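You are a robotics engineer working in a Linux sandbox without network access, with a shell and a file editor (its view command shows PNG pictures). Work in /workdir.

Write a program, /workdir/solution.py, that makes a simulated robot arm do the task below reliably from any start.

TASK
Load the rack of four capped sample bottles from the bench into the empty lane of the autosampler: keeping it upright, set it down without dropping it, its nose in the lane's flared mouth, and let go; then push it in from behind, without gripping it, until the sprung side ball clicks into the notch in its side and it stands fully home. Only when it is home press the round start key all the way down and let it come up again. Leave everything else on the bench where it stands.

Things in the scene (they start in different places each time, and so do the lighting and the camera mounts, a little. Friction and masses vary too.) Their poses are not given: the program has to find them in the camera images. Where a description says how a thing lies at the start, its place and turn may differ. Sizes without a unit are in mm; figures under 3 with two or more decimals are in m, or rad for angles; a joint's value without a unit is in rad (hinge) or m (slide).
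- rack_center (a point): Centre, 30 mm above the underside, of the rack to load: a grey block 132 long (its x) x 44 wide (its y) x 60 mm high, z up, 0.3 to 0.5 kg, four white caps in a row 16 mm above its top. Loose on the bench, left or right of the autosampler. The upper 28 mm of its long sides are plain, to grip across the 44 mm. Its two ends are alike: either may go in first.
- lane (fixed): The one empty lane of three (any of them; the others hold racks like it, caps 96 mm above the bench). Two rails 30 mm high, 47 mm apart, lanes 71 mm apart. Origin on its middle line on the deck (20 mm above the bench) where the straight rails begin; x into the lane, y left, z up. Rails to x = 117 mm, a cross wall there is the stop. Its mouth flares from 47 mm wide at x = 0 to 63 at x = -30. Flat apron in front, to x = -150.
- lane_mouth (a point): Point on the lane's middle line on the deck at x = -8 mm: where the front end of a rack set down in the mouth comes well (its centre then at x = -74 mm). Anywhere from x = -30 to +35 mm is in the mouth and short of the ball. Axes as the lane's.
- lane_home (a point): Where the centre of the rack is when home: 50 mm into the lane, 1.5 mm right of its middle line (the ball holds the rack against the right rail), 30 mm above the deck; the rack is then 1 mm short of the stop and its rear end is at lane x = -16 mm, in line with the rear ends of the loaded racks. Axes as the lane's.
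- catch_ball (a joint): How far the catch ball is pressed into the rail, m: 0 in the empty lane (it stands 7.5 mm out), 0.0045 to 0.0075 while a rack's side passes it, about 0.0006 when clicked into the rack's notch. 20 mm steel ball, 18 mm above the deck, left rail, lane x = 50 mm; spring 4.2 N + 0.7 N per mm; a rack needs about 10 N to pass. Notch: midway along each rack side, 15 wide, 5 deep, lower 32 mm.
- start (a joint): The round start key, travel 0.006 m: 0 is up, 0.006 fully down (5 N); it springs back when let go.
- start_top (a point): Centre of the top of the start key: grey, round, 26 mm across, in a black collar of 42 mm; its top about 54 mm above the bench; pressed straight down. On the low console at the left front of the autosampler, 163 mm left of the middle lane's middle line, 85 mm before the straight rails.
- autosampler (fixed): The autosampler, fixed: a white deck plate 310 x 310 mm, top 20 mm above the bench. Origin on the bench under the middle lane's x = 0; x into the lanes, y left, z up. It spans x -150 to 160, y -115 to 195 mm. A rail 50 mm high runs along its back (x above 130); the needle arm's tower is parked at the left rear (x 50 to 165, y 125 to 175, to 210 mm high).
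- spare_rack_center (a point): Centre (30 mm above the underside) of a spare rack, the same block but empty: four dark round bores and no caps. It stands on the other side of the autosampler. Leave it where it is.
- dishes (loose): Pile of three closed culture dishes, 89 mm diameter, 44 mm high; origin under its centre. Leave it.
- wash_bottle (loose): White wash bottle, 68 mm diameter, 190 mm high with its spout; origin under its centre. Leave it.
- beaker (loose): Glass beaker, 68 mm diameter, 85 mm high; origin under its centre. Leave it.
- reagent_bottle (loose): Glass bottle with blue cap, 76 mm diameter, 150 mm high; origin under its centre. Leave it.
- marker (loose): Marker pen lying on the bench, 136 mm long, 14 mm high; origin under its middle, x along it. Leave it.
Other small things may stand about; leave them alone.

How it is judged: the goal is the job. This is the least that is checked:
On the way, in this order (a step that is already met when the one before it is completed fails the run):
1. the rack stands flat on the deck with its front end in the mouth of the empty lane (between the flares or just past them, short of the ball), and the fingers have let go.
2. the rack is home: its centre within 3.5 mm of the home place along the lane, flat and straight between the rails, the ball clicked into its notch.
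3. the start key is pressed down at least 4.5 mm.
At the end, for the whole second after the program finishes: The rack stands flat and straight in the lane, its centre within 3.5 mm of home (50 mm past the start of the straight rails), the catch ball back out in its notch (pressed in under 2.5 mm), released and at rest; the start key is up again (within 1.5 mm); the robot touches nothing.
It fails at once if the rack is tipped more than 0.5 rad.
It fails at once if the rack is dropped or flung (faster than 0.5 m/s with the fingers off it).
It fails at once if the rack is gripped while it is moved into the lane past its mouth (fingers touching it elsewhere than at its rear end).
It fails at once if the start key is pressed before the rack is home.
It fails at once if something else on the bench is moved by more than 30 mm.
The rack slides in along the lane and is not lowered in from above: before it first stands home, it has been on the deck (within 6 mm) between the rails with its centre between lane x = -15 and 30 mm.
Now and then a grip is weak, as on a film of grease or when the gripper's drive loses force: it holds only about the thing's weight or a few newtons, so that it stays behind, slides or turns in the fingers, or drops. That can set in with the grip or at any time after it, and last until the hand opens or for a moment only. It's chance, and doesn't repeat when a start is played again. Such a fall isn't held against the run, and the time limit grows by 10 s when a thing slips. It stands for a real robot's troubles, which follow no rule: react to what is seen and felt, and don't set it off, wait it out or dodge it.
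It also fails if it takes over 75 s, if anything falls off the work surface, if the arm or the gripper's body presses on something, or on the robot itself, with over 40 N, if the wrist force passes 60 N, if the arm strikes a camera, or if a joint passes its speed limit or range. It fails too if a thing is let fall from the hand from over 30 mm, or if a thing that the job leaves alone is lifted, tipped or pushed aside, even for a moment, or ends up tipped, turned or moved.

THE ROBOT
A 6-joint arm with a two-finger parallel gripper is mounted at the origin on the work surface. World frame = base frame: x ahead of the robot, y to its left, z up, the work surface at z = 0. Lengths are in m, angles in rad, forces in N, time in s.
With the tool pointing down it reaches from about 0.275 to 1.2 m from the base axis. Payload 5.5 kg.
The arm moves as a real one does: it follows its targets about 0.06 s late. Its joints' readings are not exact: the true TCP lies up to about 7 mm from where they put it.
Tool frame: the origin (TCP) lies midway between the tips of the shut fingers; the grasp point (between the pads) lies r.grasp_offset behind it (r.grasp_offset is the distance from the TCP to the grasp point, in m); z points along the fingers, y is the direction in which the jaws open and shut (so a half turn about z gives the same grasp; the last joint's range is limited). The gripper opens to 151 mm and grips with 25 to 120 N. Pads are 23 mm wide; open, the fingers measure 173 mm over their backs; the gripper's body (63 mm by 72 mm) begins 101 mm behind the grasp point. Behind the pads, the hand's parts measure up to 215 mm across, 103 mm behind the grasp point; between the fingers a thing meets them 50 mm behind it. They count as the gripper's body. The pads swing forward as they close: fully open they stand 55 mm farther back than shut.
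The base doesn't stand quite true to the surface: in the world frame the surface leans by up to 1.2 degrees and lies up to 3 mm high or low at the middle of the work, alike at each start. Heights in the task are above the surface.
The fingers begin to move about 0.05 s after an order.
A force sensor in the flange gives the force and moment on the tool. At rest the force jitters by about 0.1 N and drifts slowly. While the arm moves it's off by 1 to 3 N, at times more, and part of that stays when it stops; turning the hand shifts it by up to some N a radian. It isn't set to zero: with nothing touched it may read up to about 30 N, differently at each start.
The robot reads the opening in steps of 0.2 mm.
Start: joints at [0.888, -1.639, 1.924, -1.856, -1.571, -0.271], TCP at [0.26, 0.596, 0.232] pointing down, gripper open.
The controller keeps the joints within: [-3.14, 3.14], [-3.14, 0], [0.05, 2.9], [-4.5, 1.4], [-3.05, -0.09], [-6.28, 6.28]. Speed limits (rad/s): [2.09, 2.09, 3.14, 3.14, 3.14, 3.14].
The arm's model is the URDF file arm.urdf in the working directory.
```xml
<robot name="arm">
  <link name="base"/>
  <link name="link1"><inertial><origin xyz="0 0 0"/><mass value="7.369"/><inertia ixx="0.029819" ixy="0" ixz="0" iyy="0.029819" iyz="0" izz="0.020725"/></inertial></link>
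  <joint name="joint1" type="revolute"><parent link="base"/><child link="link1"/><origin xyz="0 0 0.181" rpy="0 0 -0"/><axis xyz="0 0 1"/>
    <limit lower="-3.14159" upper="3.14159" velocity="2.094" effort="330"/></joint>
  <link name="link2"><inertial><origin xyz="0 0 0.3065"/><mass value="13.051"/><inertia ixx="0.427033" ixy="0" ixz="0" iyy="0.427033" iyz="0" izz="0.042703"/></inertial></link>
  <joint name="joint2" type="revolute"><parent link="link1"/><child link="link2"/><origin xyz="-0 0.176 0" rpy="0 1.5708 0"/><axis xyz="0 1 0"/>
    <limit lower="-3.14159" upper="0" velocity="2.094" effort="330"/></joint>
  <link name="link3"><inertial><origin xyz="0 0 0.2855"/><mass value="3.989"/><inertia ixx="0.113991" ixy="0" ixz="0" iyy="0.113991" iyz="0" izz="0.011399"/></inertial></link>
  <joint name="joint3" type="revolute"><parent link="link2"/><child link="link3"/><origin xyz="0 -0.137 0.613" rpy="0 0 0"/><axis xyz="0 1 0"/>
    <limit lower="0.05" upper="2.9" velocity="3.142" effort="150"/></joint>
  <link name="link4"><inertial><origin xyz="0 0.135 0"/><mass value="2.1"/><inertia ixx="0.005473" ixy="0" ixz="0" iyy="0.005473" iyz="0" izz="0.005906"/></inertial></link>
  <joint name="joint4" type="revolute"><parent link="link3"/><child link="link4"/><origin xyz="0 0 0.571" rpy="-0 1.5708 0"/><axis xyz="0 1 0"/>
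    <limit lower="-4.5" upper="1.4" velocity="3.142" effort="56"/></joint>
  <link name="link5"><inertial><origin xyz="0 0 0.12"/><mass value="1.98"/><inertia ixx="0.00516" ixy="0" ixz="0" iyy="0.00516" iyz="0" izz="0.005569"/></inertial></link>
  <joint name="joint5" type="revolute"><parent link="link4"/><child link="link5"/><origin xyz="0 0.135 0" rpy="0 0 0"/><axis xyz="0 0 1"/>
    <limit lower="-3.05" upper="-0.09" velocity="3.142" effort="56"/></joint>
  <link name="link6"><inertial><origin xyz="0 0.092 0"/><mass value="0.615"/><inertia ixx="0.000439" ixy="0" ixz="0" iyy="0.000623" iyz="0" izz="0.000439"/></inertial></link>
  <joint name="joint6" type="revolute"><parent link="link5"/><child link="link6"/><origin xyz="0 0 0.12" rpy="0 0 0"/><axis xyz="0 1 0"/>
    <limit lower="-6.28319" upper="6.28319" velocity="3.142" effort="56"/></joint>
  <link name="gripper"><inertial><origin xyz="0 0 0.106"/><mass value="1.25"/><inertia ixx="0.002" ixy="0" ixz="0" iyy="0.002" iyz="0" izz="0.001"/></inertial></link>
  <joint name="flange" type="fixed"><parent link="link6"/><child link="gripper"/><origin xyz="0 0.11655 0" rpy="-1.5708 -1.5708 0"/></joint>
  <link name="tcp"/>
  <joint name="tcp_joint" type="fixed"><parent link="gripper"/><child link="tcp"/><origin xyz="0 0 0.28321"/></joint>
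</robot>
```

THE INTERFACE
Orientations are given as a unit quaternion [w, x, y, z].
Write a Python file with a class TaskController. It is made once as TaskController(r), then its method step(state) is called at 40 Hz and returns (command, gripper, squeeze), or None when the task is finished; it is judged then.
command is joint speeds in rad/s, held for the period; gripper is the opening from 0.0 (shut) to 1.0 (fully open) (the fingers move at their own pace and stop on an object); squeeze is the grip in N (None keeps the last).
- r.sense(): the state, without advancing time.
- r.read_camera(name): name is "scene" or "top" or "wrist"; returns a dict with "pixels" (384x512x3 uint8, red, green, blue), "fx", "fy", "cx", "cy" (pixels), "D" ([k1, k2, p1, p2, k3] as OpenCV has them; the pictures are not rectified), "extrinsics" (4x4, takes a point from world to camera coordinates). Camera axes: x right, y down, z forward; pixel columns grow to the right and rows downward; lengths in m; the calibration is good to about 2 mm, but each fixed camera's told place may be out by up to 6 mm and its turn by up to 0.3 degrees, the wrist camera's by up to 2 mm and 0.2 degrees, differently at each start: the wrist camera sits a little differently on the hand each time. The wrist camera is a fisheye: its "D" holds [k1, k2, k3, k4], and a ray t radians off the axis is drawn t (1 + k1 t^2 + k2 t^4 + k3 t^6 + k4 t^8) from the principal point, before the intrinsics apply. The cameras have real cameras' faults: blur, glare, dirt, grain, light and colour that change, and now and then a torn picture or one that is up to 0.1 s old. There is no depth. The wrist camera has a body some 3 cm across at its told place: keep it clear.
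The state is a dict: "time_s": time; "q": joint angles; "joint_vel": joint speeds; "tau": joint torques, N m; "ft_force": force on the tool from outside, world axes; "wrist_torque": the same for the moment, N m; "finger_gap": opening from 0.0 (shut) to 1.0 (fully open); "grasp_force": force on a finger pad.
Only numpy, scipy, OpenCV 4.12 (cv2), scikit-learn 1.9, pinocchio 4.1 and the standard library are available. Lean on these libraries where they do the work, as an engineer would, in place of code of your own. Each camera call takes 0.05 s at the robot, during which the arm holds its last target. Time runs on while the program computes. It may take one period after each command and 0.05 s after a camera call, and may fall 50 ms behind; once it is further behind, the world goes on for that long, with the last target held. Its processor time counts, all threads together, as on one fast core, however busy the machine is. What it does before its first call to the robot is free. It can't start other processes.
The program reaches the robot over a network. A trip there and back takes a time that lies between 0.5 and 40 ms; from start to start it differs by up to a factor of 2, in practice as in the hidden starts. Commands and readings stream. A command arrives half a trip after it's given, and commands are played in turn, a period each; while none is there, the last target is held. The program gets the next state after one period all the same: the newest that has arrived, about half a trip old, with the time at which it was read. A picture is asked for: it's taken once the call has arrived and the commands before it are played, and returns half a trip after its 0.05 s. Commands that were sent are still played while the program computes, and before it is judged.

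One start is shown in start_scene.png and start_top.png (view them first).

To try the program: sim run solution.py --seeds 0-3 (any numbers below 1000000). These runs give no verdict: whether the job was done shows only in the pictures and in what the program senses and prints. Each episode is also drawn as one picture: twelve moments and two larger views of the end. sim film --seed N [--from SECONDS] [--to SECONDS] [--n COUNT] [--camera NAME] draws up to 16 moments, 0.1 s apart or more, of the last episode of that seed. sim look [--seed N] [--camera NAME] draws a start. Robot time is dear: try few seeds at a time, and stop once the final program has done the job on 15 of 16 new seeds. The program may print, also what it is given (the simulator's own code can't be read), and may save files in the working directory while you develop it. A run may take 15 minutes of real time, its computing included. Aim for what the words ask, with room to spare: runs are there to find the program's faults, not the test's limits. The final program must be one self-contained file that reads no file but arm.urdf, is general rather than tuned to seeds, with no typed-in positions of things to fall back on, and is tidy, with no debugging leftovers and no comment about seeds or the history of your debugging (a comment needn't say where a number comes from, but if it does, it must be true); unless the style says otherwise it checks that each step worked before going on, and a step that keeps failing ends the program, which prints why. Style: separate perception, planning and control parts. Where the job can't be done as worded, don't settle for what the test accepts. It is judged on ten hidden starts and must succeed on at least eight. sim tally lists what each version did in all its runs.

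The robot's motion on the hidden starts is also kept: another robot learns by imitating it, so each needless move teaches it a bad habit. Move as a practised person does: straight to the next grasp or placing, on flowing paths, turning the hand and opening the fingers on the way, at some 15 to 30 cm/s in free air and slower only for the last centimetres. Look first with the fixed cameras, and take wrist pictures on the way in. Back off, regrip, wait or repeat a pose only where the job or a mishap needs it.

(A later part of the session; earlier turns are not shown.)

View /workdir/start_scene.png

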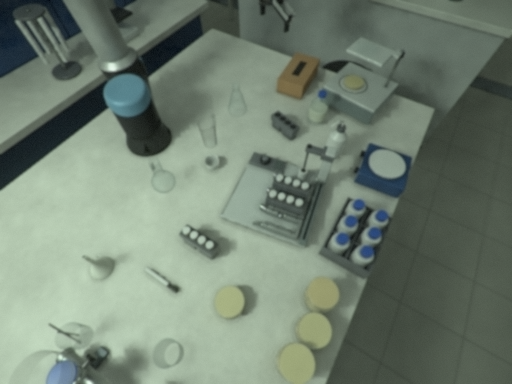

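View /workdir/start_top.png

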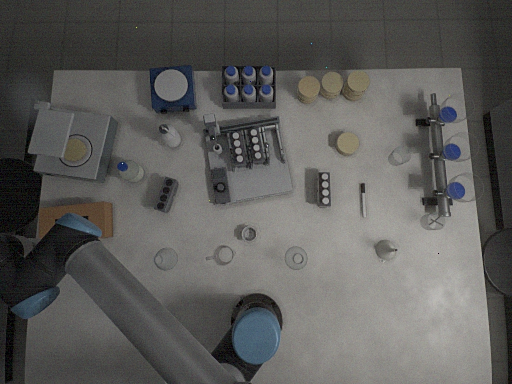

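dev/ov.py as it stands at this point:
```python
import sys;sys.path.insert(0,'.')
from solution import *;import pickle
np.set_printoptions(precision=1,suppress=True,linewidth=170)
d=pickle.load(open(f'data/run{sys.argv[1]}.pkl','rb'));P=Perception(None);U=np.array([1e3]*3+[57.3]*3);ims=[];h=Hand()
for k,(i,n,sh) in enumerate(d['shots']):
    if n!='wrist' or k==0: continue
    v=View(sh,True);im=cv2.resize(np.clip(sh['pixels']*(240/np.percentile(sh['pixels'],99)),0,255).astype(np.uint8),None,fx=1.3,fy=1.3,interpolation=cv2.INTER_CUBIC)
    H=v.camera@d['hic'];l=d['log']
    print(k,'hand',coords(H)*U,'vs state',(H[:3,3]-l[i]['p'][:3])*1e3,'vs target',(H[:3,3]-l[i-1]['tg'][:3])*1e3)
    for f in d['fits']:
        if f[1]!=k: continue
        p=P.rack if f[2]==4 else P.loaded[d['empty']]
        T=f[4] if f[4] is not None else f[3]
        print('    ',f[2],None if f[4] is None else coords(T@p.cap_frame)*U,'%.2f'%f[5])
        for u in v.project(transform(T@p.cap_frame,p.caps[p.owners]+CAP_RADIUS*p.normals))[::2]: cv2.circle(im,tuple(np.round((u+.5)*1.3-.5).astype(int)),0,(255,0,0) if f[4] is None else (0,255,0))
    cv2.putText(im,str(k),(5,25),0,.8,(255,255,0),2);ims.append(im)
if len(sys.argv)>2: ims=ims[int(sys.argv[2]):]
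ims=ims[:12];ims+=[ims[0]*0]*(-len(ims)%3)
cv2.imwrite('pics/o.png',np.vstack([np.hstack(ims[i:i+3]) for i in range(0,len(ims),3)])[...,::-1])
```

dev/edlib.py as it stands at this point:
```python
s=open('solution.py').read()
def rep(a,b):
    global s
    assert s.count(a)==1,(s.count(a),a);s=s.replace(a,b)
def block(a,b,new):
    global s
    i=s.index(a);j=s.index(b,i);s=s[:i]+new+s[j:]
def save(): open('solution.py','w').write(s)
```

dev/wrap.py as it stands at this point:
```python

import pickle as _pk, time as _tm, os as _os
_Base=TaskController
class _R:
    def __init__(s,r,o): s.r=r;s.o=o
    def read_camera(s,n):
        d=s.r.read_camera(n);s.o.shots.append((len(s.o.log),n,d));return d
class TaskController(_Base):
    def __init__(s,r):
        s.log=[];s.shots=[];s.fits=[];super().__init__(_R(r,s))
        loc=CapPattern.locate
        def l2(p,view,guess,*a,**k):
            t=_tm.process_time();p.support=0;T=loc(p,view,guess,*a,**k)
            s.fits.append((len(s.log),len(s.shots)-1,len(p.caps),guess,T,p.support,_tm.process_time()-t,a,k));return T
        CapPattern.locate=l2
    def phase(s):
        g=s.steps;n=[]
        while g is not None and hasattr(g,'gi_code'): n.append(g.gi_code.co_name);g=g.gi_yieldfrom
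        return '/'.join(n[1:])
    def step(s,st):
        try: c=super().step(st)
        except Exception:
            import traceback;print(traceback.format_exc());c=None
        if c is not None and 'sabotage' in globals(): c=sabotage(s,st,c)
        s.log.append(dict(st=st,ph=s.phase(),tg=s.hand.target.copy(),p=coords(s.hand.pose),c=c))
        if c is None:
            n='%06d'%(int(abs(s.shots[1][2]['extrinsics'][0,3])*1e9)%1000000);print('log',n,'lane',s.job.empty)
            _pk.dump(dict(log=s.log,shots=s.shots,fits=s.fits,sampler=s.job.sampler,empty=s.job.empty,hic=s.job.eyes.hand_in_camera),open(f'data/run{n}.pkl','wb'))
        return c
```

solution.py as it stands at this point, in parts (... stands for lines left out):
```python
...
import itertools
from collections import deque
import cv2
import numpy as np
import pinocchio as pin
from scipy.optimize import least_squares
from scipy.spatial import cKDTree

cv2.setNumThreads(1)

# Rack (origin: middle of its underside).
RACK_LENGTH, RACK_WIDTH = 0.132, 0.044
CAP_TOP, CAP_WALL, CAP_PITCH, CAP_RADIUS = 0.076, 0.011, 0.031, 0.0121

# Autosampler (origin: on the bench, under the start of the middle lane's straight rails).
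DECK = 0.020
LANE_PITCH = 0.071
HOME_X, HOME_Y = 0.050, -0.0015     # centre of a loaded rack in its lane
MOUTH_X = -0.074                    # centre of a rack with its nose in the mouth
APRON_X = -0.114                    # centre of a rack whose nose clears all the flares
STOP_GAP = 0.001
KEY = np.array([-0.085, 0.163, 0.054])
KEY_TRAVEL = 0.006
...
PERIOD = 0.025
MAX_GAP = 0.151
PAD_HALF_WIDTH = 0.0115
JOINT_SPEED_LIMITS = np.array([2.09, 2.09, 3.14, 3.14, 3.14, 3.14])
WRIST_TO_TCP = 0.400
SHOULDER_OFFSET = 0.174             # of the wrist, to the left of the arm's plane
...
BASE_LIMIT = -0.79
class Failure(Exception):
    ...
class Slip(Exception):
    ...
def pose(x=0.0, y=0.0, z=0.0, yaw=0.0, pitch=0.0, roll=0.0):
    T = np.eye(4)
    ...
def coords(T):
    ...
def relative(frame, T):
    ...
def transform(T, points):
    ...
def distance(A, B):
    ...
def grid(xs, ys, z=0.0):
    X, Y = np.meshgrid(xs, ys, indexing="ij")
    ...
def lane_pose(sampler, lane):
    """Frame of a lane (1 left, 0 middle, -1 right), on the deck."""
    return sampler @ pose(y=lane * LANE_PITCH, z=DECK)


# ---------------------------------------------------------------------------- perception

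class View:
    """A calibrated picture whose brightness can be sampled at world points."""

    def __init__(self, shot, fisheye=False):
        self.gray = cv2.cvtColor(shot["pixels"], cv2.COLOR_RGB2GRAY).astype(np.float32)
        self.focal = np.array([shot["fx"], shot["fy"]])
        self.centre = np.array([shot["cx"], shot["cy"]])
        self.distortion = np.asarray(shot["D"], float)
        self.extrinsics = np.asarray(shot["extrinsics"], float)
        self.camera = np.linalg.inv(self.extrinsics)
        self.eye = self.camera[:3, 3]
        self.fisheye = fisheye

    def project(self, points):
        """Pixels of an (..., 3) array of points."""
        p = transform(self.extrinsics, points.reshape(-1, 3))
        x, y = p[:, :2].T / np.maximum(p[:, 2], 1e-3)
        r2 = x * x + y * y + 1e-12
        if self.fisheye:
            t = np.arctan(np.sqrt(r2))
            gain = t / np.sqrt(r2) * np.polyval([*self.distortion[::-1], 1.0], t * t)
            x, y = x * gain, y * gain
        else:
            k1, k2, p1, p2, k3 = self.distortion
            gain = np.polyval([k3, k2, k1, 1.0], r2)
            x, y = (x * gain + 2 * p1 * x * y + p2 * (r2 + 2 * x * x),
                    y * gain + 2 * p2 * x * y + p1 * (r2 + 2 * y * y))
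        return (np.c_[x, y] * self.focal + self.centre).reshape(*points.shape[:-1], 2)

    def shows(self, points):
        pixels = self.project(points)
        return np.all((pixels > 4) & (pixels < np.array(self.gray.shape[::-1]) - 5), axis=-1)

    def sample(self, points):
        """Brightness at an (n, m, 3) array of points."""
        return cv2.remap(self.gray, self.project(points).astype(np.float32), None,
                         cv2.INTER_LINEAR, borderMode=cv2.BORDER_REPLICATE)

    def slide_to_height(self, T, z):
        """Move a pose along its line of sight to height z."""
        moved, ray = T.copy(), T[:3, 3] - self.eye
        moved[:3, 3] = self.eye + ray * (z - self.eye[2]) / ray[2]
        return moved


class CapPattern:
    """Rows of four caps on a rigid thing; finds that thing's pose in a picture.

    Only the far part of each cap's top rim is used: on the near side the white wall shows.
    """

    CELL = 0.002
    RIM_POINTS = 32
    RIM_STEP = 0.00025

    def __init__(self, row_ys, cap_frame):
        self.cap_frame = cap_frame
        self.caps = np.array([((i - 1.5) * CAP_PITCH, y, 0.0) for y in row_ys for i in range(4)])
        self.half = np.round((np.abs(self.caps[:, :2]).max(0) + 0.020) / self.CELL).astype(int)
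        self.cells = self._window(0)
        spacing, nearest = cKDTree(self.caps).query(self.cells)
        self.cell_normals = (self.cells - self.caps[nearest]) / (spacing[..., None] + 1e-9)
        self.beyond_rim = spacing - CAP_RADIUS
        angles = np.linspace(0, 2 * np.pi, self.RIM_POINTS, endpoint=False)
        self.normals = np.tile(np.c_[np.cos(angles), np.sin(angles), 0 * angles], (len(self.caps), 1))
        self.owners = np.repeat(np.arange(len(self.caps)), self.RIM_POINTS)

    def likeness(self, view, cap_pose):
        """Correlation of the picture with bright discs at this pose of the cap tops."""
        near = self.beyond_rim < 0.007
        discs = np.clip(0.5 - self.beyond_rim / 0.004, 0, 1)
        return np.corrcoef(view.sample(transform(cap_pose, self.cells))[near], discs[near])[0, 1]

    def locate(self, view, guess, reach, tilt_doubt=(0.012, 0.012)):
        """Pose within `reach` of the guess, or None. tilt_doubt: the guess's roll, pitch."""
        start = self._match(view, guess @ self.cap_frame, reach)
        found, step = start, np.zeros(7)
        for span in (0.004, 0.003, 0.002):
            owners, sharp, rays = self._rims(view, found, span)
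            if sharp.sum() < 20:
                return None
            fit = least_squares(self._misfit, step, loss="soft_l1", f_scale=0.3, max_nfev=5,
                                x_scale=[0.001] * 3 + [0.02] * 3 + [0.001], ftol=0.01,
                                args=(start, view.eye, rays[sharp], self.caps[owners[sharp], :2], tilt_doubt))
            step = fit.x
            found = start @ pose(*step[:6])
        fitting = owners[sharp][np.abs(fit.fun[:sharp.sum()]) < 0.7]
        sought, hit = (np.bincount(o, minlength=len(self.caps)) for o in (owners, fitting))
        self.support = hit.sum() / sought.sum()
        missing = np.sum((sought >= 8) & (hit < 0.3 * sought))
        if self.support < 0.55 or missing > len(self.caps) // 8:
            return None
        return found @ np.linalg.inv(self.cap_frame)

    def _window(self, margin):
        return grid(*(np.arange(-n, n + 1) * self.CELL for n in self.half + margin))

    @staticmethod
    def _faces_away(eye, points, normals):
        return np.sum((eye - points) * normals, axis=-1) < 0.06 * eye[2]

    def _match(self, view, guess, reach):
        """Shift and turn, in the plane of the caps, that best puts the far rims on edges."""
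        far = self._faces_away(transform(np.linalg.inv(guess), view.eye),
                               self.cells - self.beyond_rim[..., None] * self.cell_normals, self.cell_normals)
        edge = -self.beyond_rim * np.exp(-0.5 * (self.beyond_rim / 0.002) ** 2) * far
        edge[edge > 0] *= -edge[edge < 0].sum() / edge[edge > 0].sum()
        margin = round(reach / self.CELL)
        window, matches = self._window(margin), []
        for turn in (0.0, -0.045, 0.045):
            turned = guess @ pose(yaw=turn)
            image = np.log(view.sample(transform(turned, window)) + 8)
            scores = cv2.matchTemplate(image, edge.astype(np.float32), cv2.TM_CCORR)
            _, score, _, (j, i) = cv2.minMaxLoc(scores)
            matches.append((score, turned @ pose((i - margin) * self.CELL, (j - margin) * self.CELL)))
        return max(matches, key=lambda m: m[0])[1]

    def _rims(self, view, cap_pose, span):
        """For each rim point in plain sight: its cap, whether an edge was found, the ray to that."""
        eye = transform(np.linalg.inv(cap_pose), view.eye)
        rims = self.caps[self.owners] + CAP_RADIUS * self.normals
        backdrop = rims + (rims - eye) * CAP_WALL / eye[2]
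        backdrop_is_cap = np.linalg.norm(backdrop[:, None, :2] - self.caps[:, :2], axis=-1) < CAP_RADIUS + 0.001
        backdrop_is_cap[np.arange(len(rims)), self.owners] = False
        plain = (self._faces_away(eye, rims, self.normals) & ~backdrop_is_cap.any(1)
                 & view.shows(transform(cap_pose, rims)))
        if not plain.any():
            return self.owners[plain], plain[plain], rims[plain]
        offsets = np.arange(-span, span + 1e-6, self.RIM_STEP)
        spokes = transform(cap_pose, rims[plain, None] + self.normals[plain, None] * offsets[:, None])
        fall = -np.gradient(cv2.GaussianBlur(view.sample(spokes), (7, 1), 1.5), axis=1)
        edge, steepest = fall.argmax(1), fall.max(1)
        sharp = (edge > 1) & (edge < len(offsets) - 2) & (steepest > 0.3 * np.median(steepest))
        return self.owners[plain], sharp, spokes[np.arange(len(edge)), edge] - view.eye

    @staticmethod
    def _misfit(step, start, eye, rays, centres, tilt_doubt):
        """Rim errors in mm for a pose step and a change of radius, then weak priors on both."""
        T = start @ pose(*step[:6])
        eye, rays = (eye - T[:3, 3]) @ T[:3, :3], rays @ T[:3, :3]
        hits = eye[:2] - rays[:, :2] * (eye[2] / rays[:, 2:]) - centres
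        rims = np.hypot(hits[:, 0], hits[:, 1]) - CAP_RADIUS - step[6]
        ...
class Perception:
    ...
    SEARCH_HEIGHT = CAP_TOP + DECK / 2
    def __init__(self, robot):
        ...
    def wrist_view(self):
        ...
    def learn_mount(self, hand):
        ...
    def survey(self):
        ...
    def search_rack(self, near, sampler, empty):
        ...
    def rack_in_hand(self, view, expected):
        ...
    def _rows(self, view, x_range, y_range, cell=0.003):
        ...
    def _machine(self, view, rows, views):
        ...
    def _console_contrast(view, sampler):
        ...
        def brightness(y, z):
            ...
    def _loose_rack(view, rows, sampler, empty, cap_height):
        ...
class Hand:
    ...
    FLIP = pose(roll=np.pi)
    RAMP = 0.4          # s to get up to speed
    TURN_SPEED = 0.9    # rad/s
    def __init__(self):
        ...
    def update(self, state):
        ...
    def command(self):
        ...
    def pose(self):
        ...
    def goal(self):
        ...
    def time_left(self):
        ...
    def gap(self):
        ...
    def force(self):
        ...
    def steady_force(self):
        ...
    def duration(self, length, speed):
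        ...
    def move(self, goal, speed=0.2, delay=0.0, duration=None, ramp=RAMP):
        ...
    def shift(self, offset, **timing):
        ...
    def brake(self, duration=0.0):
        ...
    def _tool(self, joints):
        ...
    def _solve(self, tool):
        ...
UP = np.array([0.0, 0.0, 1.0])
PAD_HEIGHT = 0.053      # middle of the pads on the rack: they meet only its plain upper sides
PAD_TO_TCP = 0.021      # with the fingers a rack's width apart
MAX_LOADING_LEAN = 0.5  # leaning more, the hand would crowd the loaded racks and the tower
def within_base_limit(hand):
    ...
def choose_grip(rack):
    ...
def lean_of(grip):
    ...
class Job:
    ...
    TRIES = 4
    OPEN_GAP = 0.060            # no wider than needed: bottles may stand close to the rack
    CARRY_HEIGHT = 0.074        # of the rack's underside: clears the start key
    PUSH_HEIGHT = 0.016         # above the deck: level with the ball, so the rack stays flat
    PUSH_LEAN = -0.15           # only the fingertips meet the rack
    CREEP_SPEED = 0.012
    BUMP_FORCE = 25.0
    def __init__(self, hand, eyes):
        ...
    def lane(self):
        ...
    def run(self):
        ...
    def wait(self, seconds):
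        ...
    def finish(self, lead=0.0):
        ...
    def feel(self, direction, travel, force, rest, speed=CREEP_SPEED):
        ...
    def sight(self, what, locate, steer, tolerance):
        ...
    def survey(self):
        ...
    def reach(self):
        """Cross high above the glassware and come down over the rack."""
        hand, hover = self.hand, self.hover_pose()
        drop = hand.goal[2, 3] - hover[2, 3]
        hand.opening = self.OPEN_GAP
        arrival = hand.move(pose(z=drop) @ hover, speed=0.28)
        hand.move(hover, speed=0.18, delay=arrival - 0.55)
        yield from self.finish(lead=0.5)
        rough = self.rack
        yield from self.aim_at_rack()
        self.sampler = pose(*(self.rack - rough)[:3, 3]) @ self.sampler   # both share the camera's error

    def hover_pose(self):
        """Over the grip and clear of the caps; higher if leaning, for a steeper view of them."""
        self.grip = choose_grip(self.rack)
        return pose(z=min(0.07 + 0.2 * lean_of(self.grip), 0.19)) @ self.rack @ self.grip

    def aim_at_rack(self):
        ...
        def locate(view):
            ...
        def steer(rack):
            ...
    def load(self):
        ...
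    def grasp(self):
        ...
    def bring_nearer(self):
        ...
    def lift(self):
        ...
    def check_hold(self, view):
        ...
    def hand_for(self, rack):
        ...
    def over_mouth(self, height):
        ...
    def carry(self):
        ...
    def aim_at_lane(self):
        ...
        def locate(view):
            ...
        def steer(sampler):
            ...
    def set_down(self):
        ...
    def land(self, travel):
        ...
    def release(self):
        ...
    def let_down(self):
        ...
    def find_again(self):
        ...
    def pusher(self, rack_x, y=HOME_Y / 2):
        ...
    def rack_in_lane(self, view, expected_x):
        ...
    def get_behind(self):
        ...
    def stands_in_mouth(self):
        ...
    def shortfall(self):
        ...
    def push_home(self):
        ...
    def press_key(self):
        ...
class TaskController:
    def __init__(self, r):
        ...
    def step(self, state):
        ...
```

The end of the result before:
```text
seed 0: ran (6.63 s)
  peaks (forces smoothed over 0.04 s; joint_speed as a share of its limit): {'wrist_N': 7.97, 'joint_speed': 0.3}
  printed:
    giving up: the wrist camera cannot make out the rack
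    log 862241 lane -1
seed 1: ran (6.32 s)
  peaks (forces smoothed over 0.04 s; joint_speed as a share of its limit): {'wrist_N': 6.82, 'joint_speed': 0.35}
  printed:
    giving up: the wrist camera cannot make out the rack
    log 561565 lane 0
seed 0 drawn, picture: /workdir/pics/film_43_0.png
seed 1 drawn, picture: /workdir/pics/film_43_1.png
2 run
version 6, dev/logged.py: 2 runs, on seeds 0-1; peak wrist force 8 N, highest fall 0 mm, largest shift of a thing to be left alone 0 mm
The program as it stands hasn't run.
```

```bash
cd /workdir; python3 dev/ov.py 862241 | head -12; cp pics/o.png pics/a.png; python3 dev/ov.py 561565 | head -12; python3 -c "
import cv2,numpy as np
cv2.imwrite('pics/o.png',np.vstack([cv2.imread('pics/a.png')[:499],cv2.imread('pics/o.png')[:499]]))"
```

View /workdir/pics/o.png

```text
3 hand [ 412.4 -257.6  232.   -12.    43.8   -0. ] vs state [-0.  0.  0.] vs target [-2.3 13.5  0.3]
     4 [ 455.6 -354.3  102.9  -16.1   -5.6   -0. ] 0.55
4 hand [ 422.3 -305.5  229.8  -16.2   45.7    0. ] vs state [-0.  0. -0.] vs target [-4.3 13.7 -0.6]
     4 None 0.54
5 hand [ 441.8 -345.9  233.9  -18.7   42.9    0. ] vs state [-0. -0. -0.] vs target [-7.1  6.7 -3.1]
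     4 None 0.53
6 hand [ 466.4 -360.   242.9  -17.8   35.1    0. ] vs state [-0.  0. -0.] vs target [-6.1  0.9 -2.9]
     4 None 0.59
7 hand [ 483.2 -362.8  250.2  -16.5   28.9   -0.1] vs state [-0.  0. -0.] vs target [-2.1  0.3 -0.6]
     4 None 0.70
8 hand [ 486.6 -363.3  251.5  -16.2   27.6   -0.1] vs state [-0. -0.  0.] vs target [-0.   0.   0.2]
     4 None 0.69
3 hand [ 360.5 -182.5  230.9   -3.    21.6   -0. ] vs state [-0.  0. -0.] vs target [-1.6 13.5  2.3]
     4 None 0.61
4 hand [ 365.5 -220.5  220.2   -6.4   22.6   -0. ] vs state [-1.   7.7  4.3] vs target [-1.9 17.2 11.4]
     4 None 0.51
5 hand [ 369.1 -250.5  192.4   -9.1   23.5    0. ] vs state [ 0.  -0.3 -0.8] vs target [-0.2  0.9  3.3]
     4 [ 380.2 -267.1   72.5   -9.2   -0.3    0. ] 0.83
6 hand [ 369.3 -253.8  186.8   -9.2   24.     0. ] vs state [0. 0. 0.] vs target [-0.6  3.  -1.5]
     4 None 0.78
7 hand [ 371.  -264.3  191.9   -9.2   25.8    0. ] vs state [-0.  0. -0.] vs target [-0.1  1.2 -0.6]
     4 None 0.77
8 hand [ 371.2 -265.6  192.6   -9.2   26.1    0. ] vs state [ 0. -0.  0.] vs target [ 0. -0. -0.]
     4 None 0.81
```

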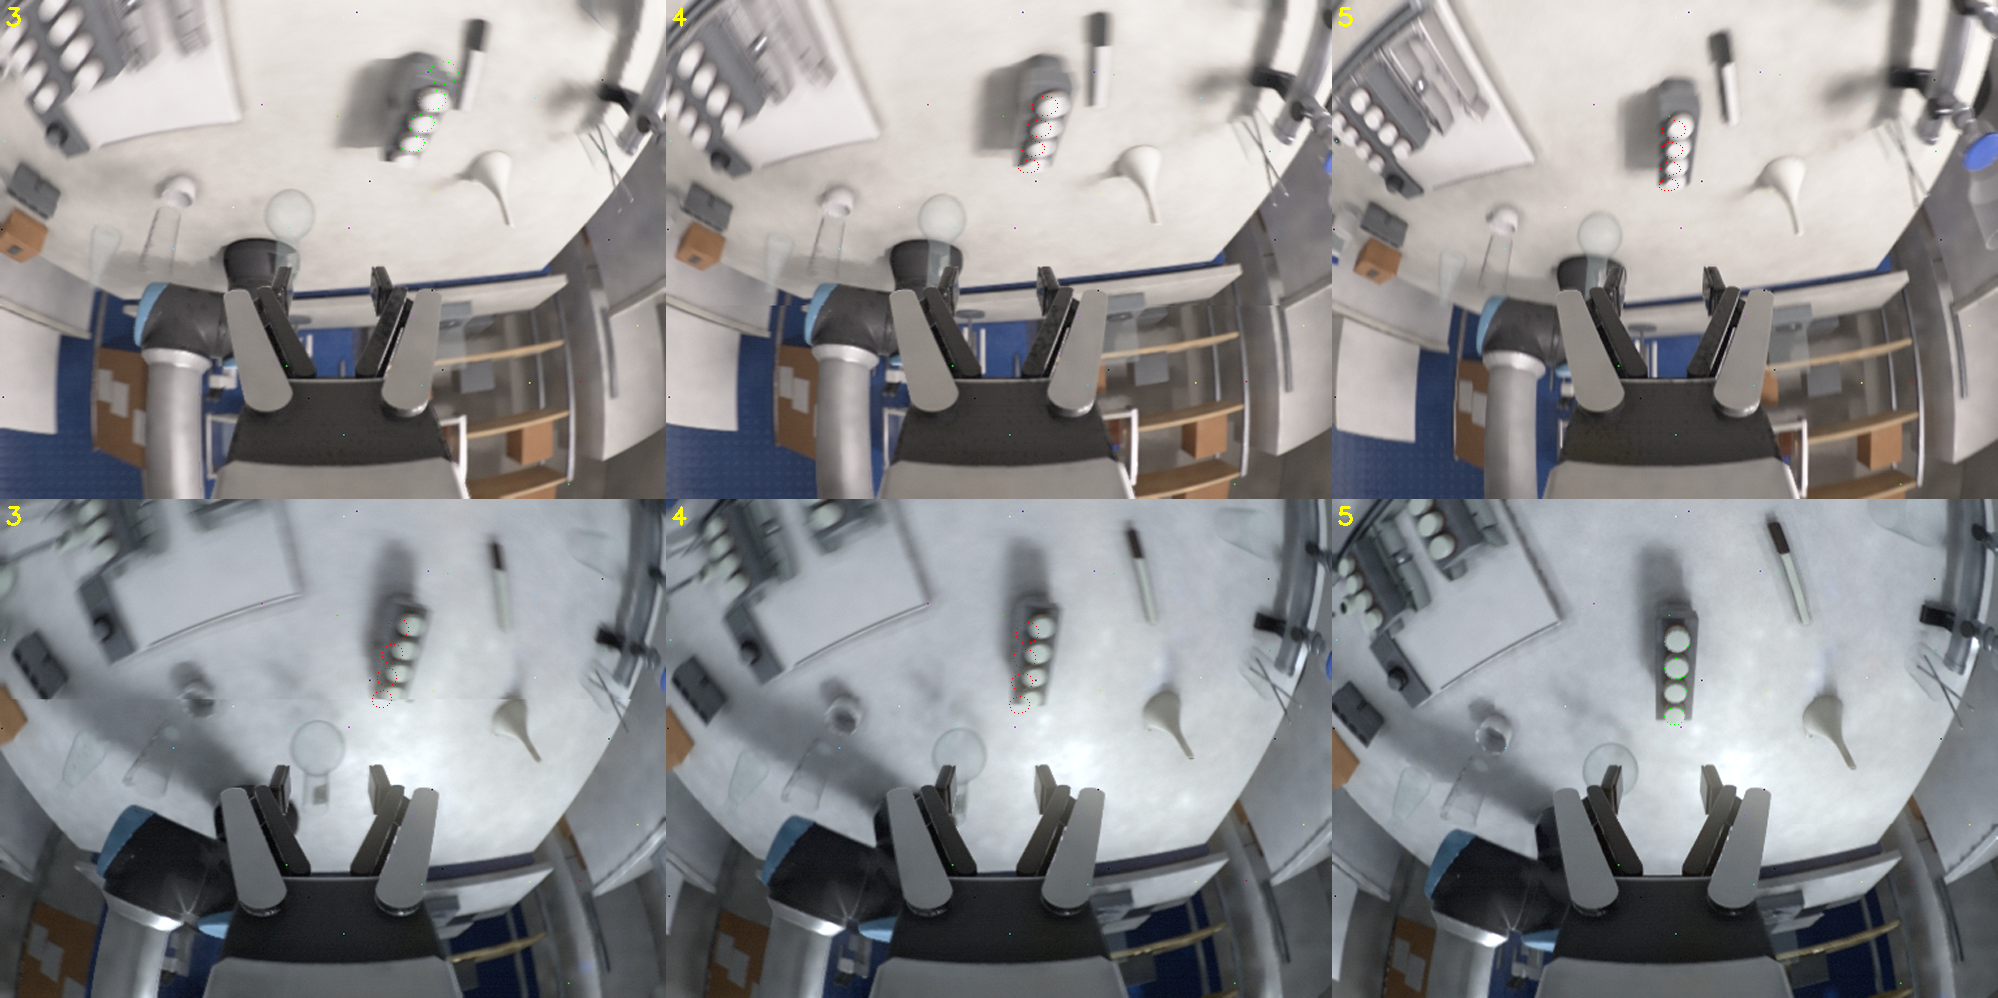

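```bash
cd /workdir; cat > dev/ed3.py <<'E'
from edlib import *
rep("RACK_LENGTH, RACK_WIDTH = 0.132, 0.044","RACK_LENGTH, RACK_WIDTH, RACK_HEIGHT = 0.132, 0.044, 0.060")
block('''        self.half = np.round(''','''        angles = np.linspace''','''        self.row_ys = np.array(row_ys)
        self.half = np.round((np.abs(self.caps[:, :2]).max(0) + 0.026) / self.CELL).astype(int)
        self.cells = self._window(0)
        self.beyond_rim = self._beyond_rim(self.cells)
''')
rep('''        if self.support < 0.55 or missing > len(self.caps) // 8:''','''        if self.support < 0.6 or missing > len(self.caps) // 8 or abs(step[2]) > 0.022:''')
block('''    @staticmethod
    def _faces_away''','''        margin = round(reach''','''    def _beyond_rim(self, points):
        """Distance of points from the nearest cap's outline, seen from above; negative inside."""
        along = np.abs(np.abs(np.abs(points[..., 0]) - CAP_PITCH) - CAP_PITCH / 2)
        return np.hypot(along, self._beside_row(points)) - CAP_RADIUS

    def _beside_row(self, points):
        return np.abs(points[..., 1:2] - self.row_ys).min(-1)

    def _backdrop(self, eye, points):
        """Whether sight lines through points of the caps' plane go on to a cap wall, to a block."""
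        def below(depth):
            return points + (points - eye) * depth / eye[2]
        wall = np.minimum(self._beyond_rim(below(CAP_WALL)), self._beyond_rim(below(CAP_WALL / 2))) < 0
        top = below(CAP_TOP - RACK_HEIGHT)
        block = (np.abs(top[..., 0]) < RACK_LENGTH / 2) & (self._beside_row(top) < RACK_WIDTH / 2)
        return wall, block

    def _match(self, view, guess, reach):
        """Shift and turn, in the plane of the caps, that best fits white caps on dark blocks."""
        wall, block = self._backdrop(transform(np.linalg.inv(guess), view.eye), self.cells)
        shown = view.shows(transform(guess, self.cells))
        bright, dark = (self.beyond_rim < 0) & shown, (self.beyond_rim > 0) & block & ~wall & shown
        template = (bright / max(bright.sum(), 1) - dark / max(dark.sum(), 1)).astype(np.float32)
''')
rep("edge.astype(np.float32), cv2.TM_CCORR","template, cv2.TM_CCORR")
block('''        backdrop = rims + ''','''        if not plain.any()''','''        wall, block = self._backdrop(eye, rims + 0.001 * self.normals)
        plain = block & ~wall & view.shows(transform(cap_pose, rims))
        plain &= np.sum((eye - rims) * self.normals, axis=1) < 0.06 * eye[2]
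''')
rep('''        hand.move(hover, speed=0.18, delay=arrival - 0.55)
''','''        sinking = hand.duration(abs(drop), 0.18)
        hand.move(hover, duration=sinking, delay=arrival - min(0.55, sinking - 0.45))
''')
rep("min(0.07 + 0.2 * lean_of(self.grip), 0.19)","0.07 + 0.1 * lean_of(self.grip)")
save()
E
PYTHONPATH=dev python3 dev/ed3.py; cat > dev/refit.py <<'E'
import sys;sys.path.insert(0,'.')
from solution import *;import pickle,time
np.set_printoptions(precision=1,suppress=True,linewidth=170)
P=Perception(None);U=np.array([1e3]*3+[57.3]*3)
for n in sys.argv[1:]:
  d=pickle.load(open(f'data/run{n}.pkl','rb'));print(n)
  for f in d['fits']:
    p=P.rack if f[2]==4 else P.loaded[d['empty']];p.support=0;v=View(d['shots'][f[1]][2],True);t=time.time();T=p.locate(v,f[3],*f[7],**f[8])
    print(f[1],f[2],None if T is None else coords(T@p.cap_frame)*U,'%.2f %.3f'%(p.support,time.time()-t),'was',None if f[4] is None else coords(f[4]@p.cap_frame)*U)
E
python3 dev/refit.py 862241 561565 785219
```

```text
862241
3 4 [ 403.1 -350.9   74.7  -22.3    0.     0. ] 0.68 0.047 was [ 455.6 -354.3  102.9  -16.1   -5.6   -0. ]
4 4 [ 417.7 -352.9   90.   -23.5   -1.3    0. ] 0.82 0.046 was None
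5 4 [ 403.1 -350.1   77.9  -19.9   -0.3    0. ] 0.76 0.038 was None
6 4 [ 402.8 -350.5   81.   -19.2    0.    -0. ] 0.83 0.044 was None
7 4 [ 397.2 -349.4   72.   -19.4    0.     0. ] 0.88 0.050 was None
8 4 [ 397.8 -349.8   71.6  -19.5   -0.1    0. ] 0.98 0.044 was None
9 4 [ 398.  -349.9   71.7  -19.6   -0.2    0. ] 0.95 0.045 was None
10 4 [ 397.3 -349.8   70.7  -19.6   -0.2    0. ] 0.93 0.061 was None
561565
3 4 [ 380.8 -265.1   72.    -9.7   -0.1   -0. ] 0.60 0.041 was None
4 4 [ 390.7 -265.1   93.3   -8.5   -7.6   -0. ] 0.74 0.046 was None
5 4 [ 380.  -267.1   72.1   -9.2   -0.2    0. ] 0.98 0.036 was [ 380.2 -267.1   72.5   -9.2   -0.3    0. ]
6 4 [ 379.4 -267.1   71.5   -9.    -0.4    0. ] 0.96 0.035 was None
7 4 [ 379.7 -267.    72.1   -9.2   -0.4   -0. ] 0.94 0.039 was None
8 4 [ 379.1 -266.8   71.1   -8.9   -0.1    0. ] 0.98 0.038 was None
9 4 [ 379.4 -266.8   71.5   -8.9   -0.1    0. ] 0.98 0.041 was None
10 4 [ 379.4 -266.8   71.7   -9.    -0.1    0. ] 0.98 0.041 was None
785219
3 4 [463.  252.1  71.3  -6.4  -0.8   0.2] 0.97 0.054 was [463.  252.1  71.3  -6.4  -0.8   0.2]
4 4 [462.4 251.5  66.2  -6.   -2.1  -0.4] 0.99 0.052 was [462.8 251.5  67.2  -5.9  -2.5  -0.5]
5 4 [462.8 252.3  71.3  -6.5  -0.8   0.1] 0.99 0.037 was [462.9 252.3  71.3  -6.4  -1.    0.1]
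6 4 [462.4 251.   86.8  -6.4  -1.6   0.1] 1.00 0.031 was [462.4 251.1  86.9  -6.5  -1.8   0.1]
7 4 [452.6 -44.6 144.6  -9.6   0.4   0. ] 0.98 0.031 was [452.  -44.5 143.4  -9.7   1.2   0. ]
7 8 [609.5 -66.5  95.2 -10.   -0.2   0.1] 0.83 0.065 was [609.5 -66.4  95.  -10.    0.2   0.1]
8 4 [443.3 -88.6 146.4  -9.7   0.3   0. ] 0.98 0.037 was [443.3 -88.6 146.5  -9.8   0.2   0. ]
8 8 [609.9 -65.1  96.8  -9.8   0.8  -0.3] 0.74 0.055 was [609.8 -65.   96.8  -9.8   0.5  -0.1]
9 8 [609.7 -61.7  93.1  -9.3  -1.    0.7] 0.96 0.048 was [610.  -61.7  92.9  -9.5  -1.5   0.5]
9 4 [ 472.8 -111.6   87.9  -10.1   -1.7    0.5] 0.92 0.034 was [ 472.6 -111.6   88.1  -10.2   -2.2    0.5]
10 8 [610.1 -62.5  93.5  -9.7  -1.4   0.3] 1.00 0.047 was [610.2 -62.5  93.4  -9.7  -1.2   0.4]
10 4 [ 598.5 -132.9   93.4   -9.6   -1.     0.4] 1.00 0.052 was [ 598.5 -132.9   93.4   -9.6   -1.     0.4]
```

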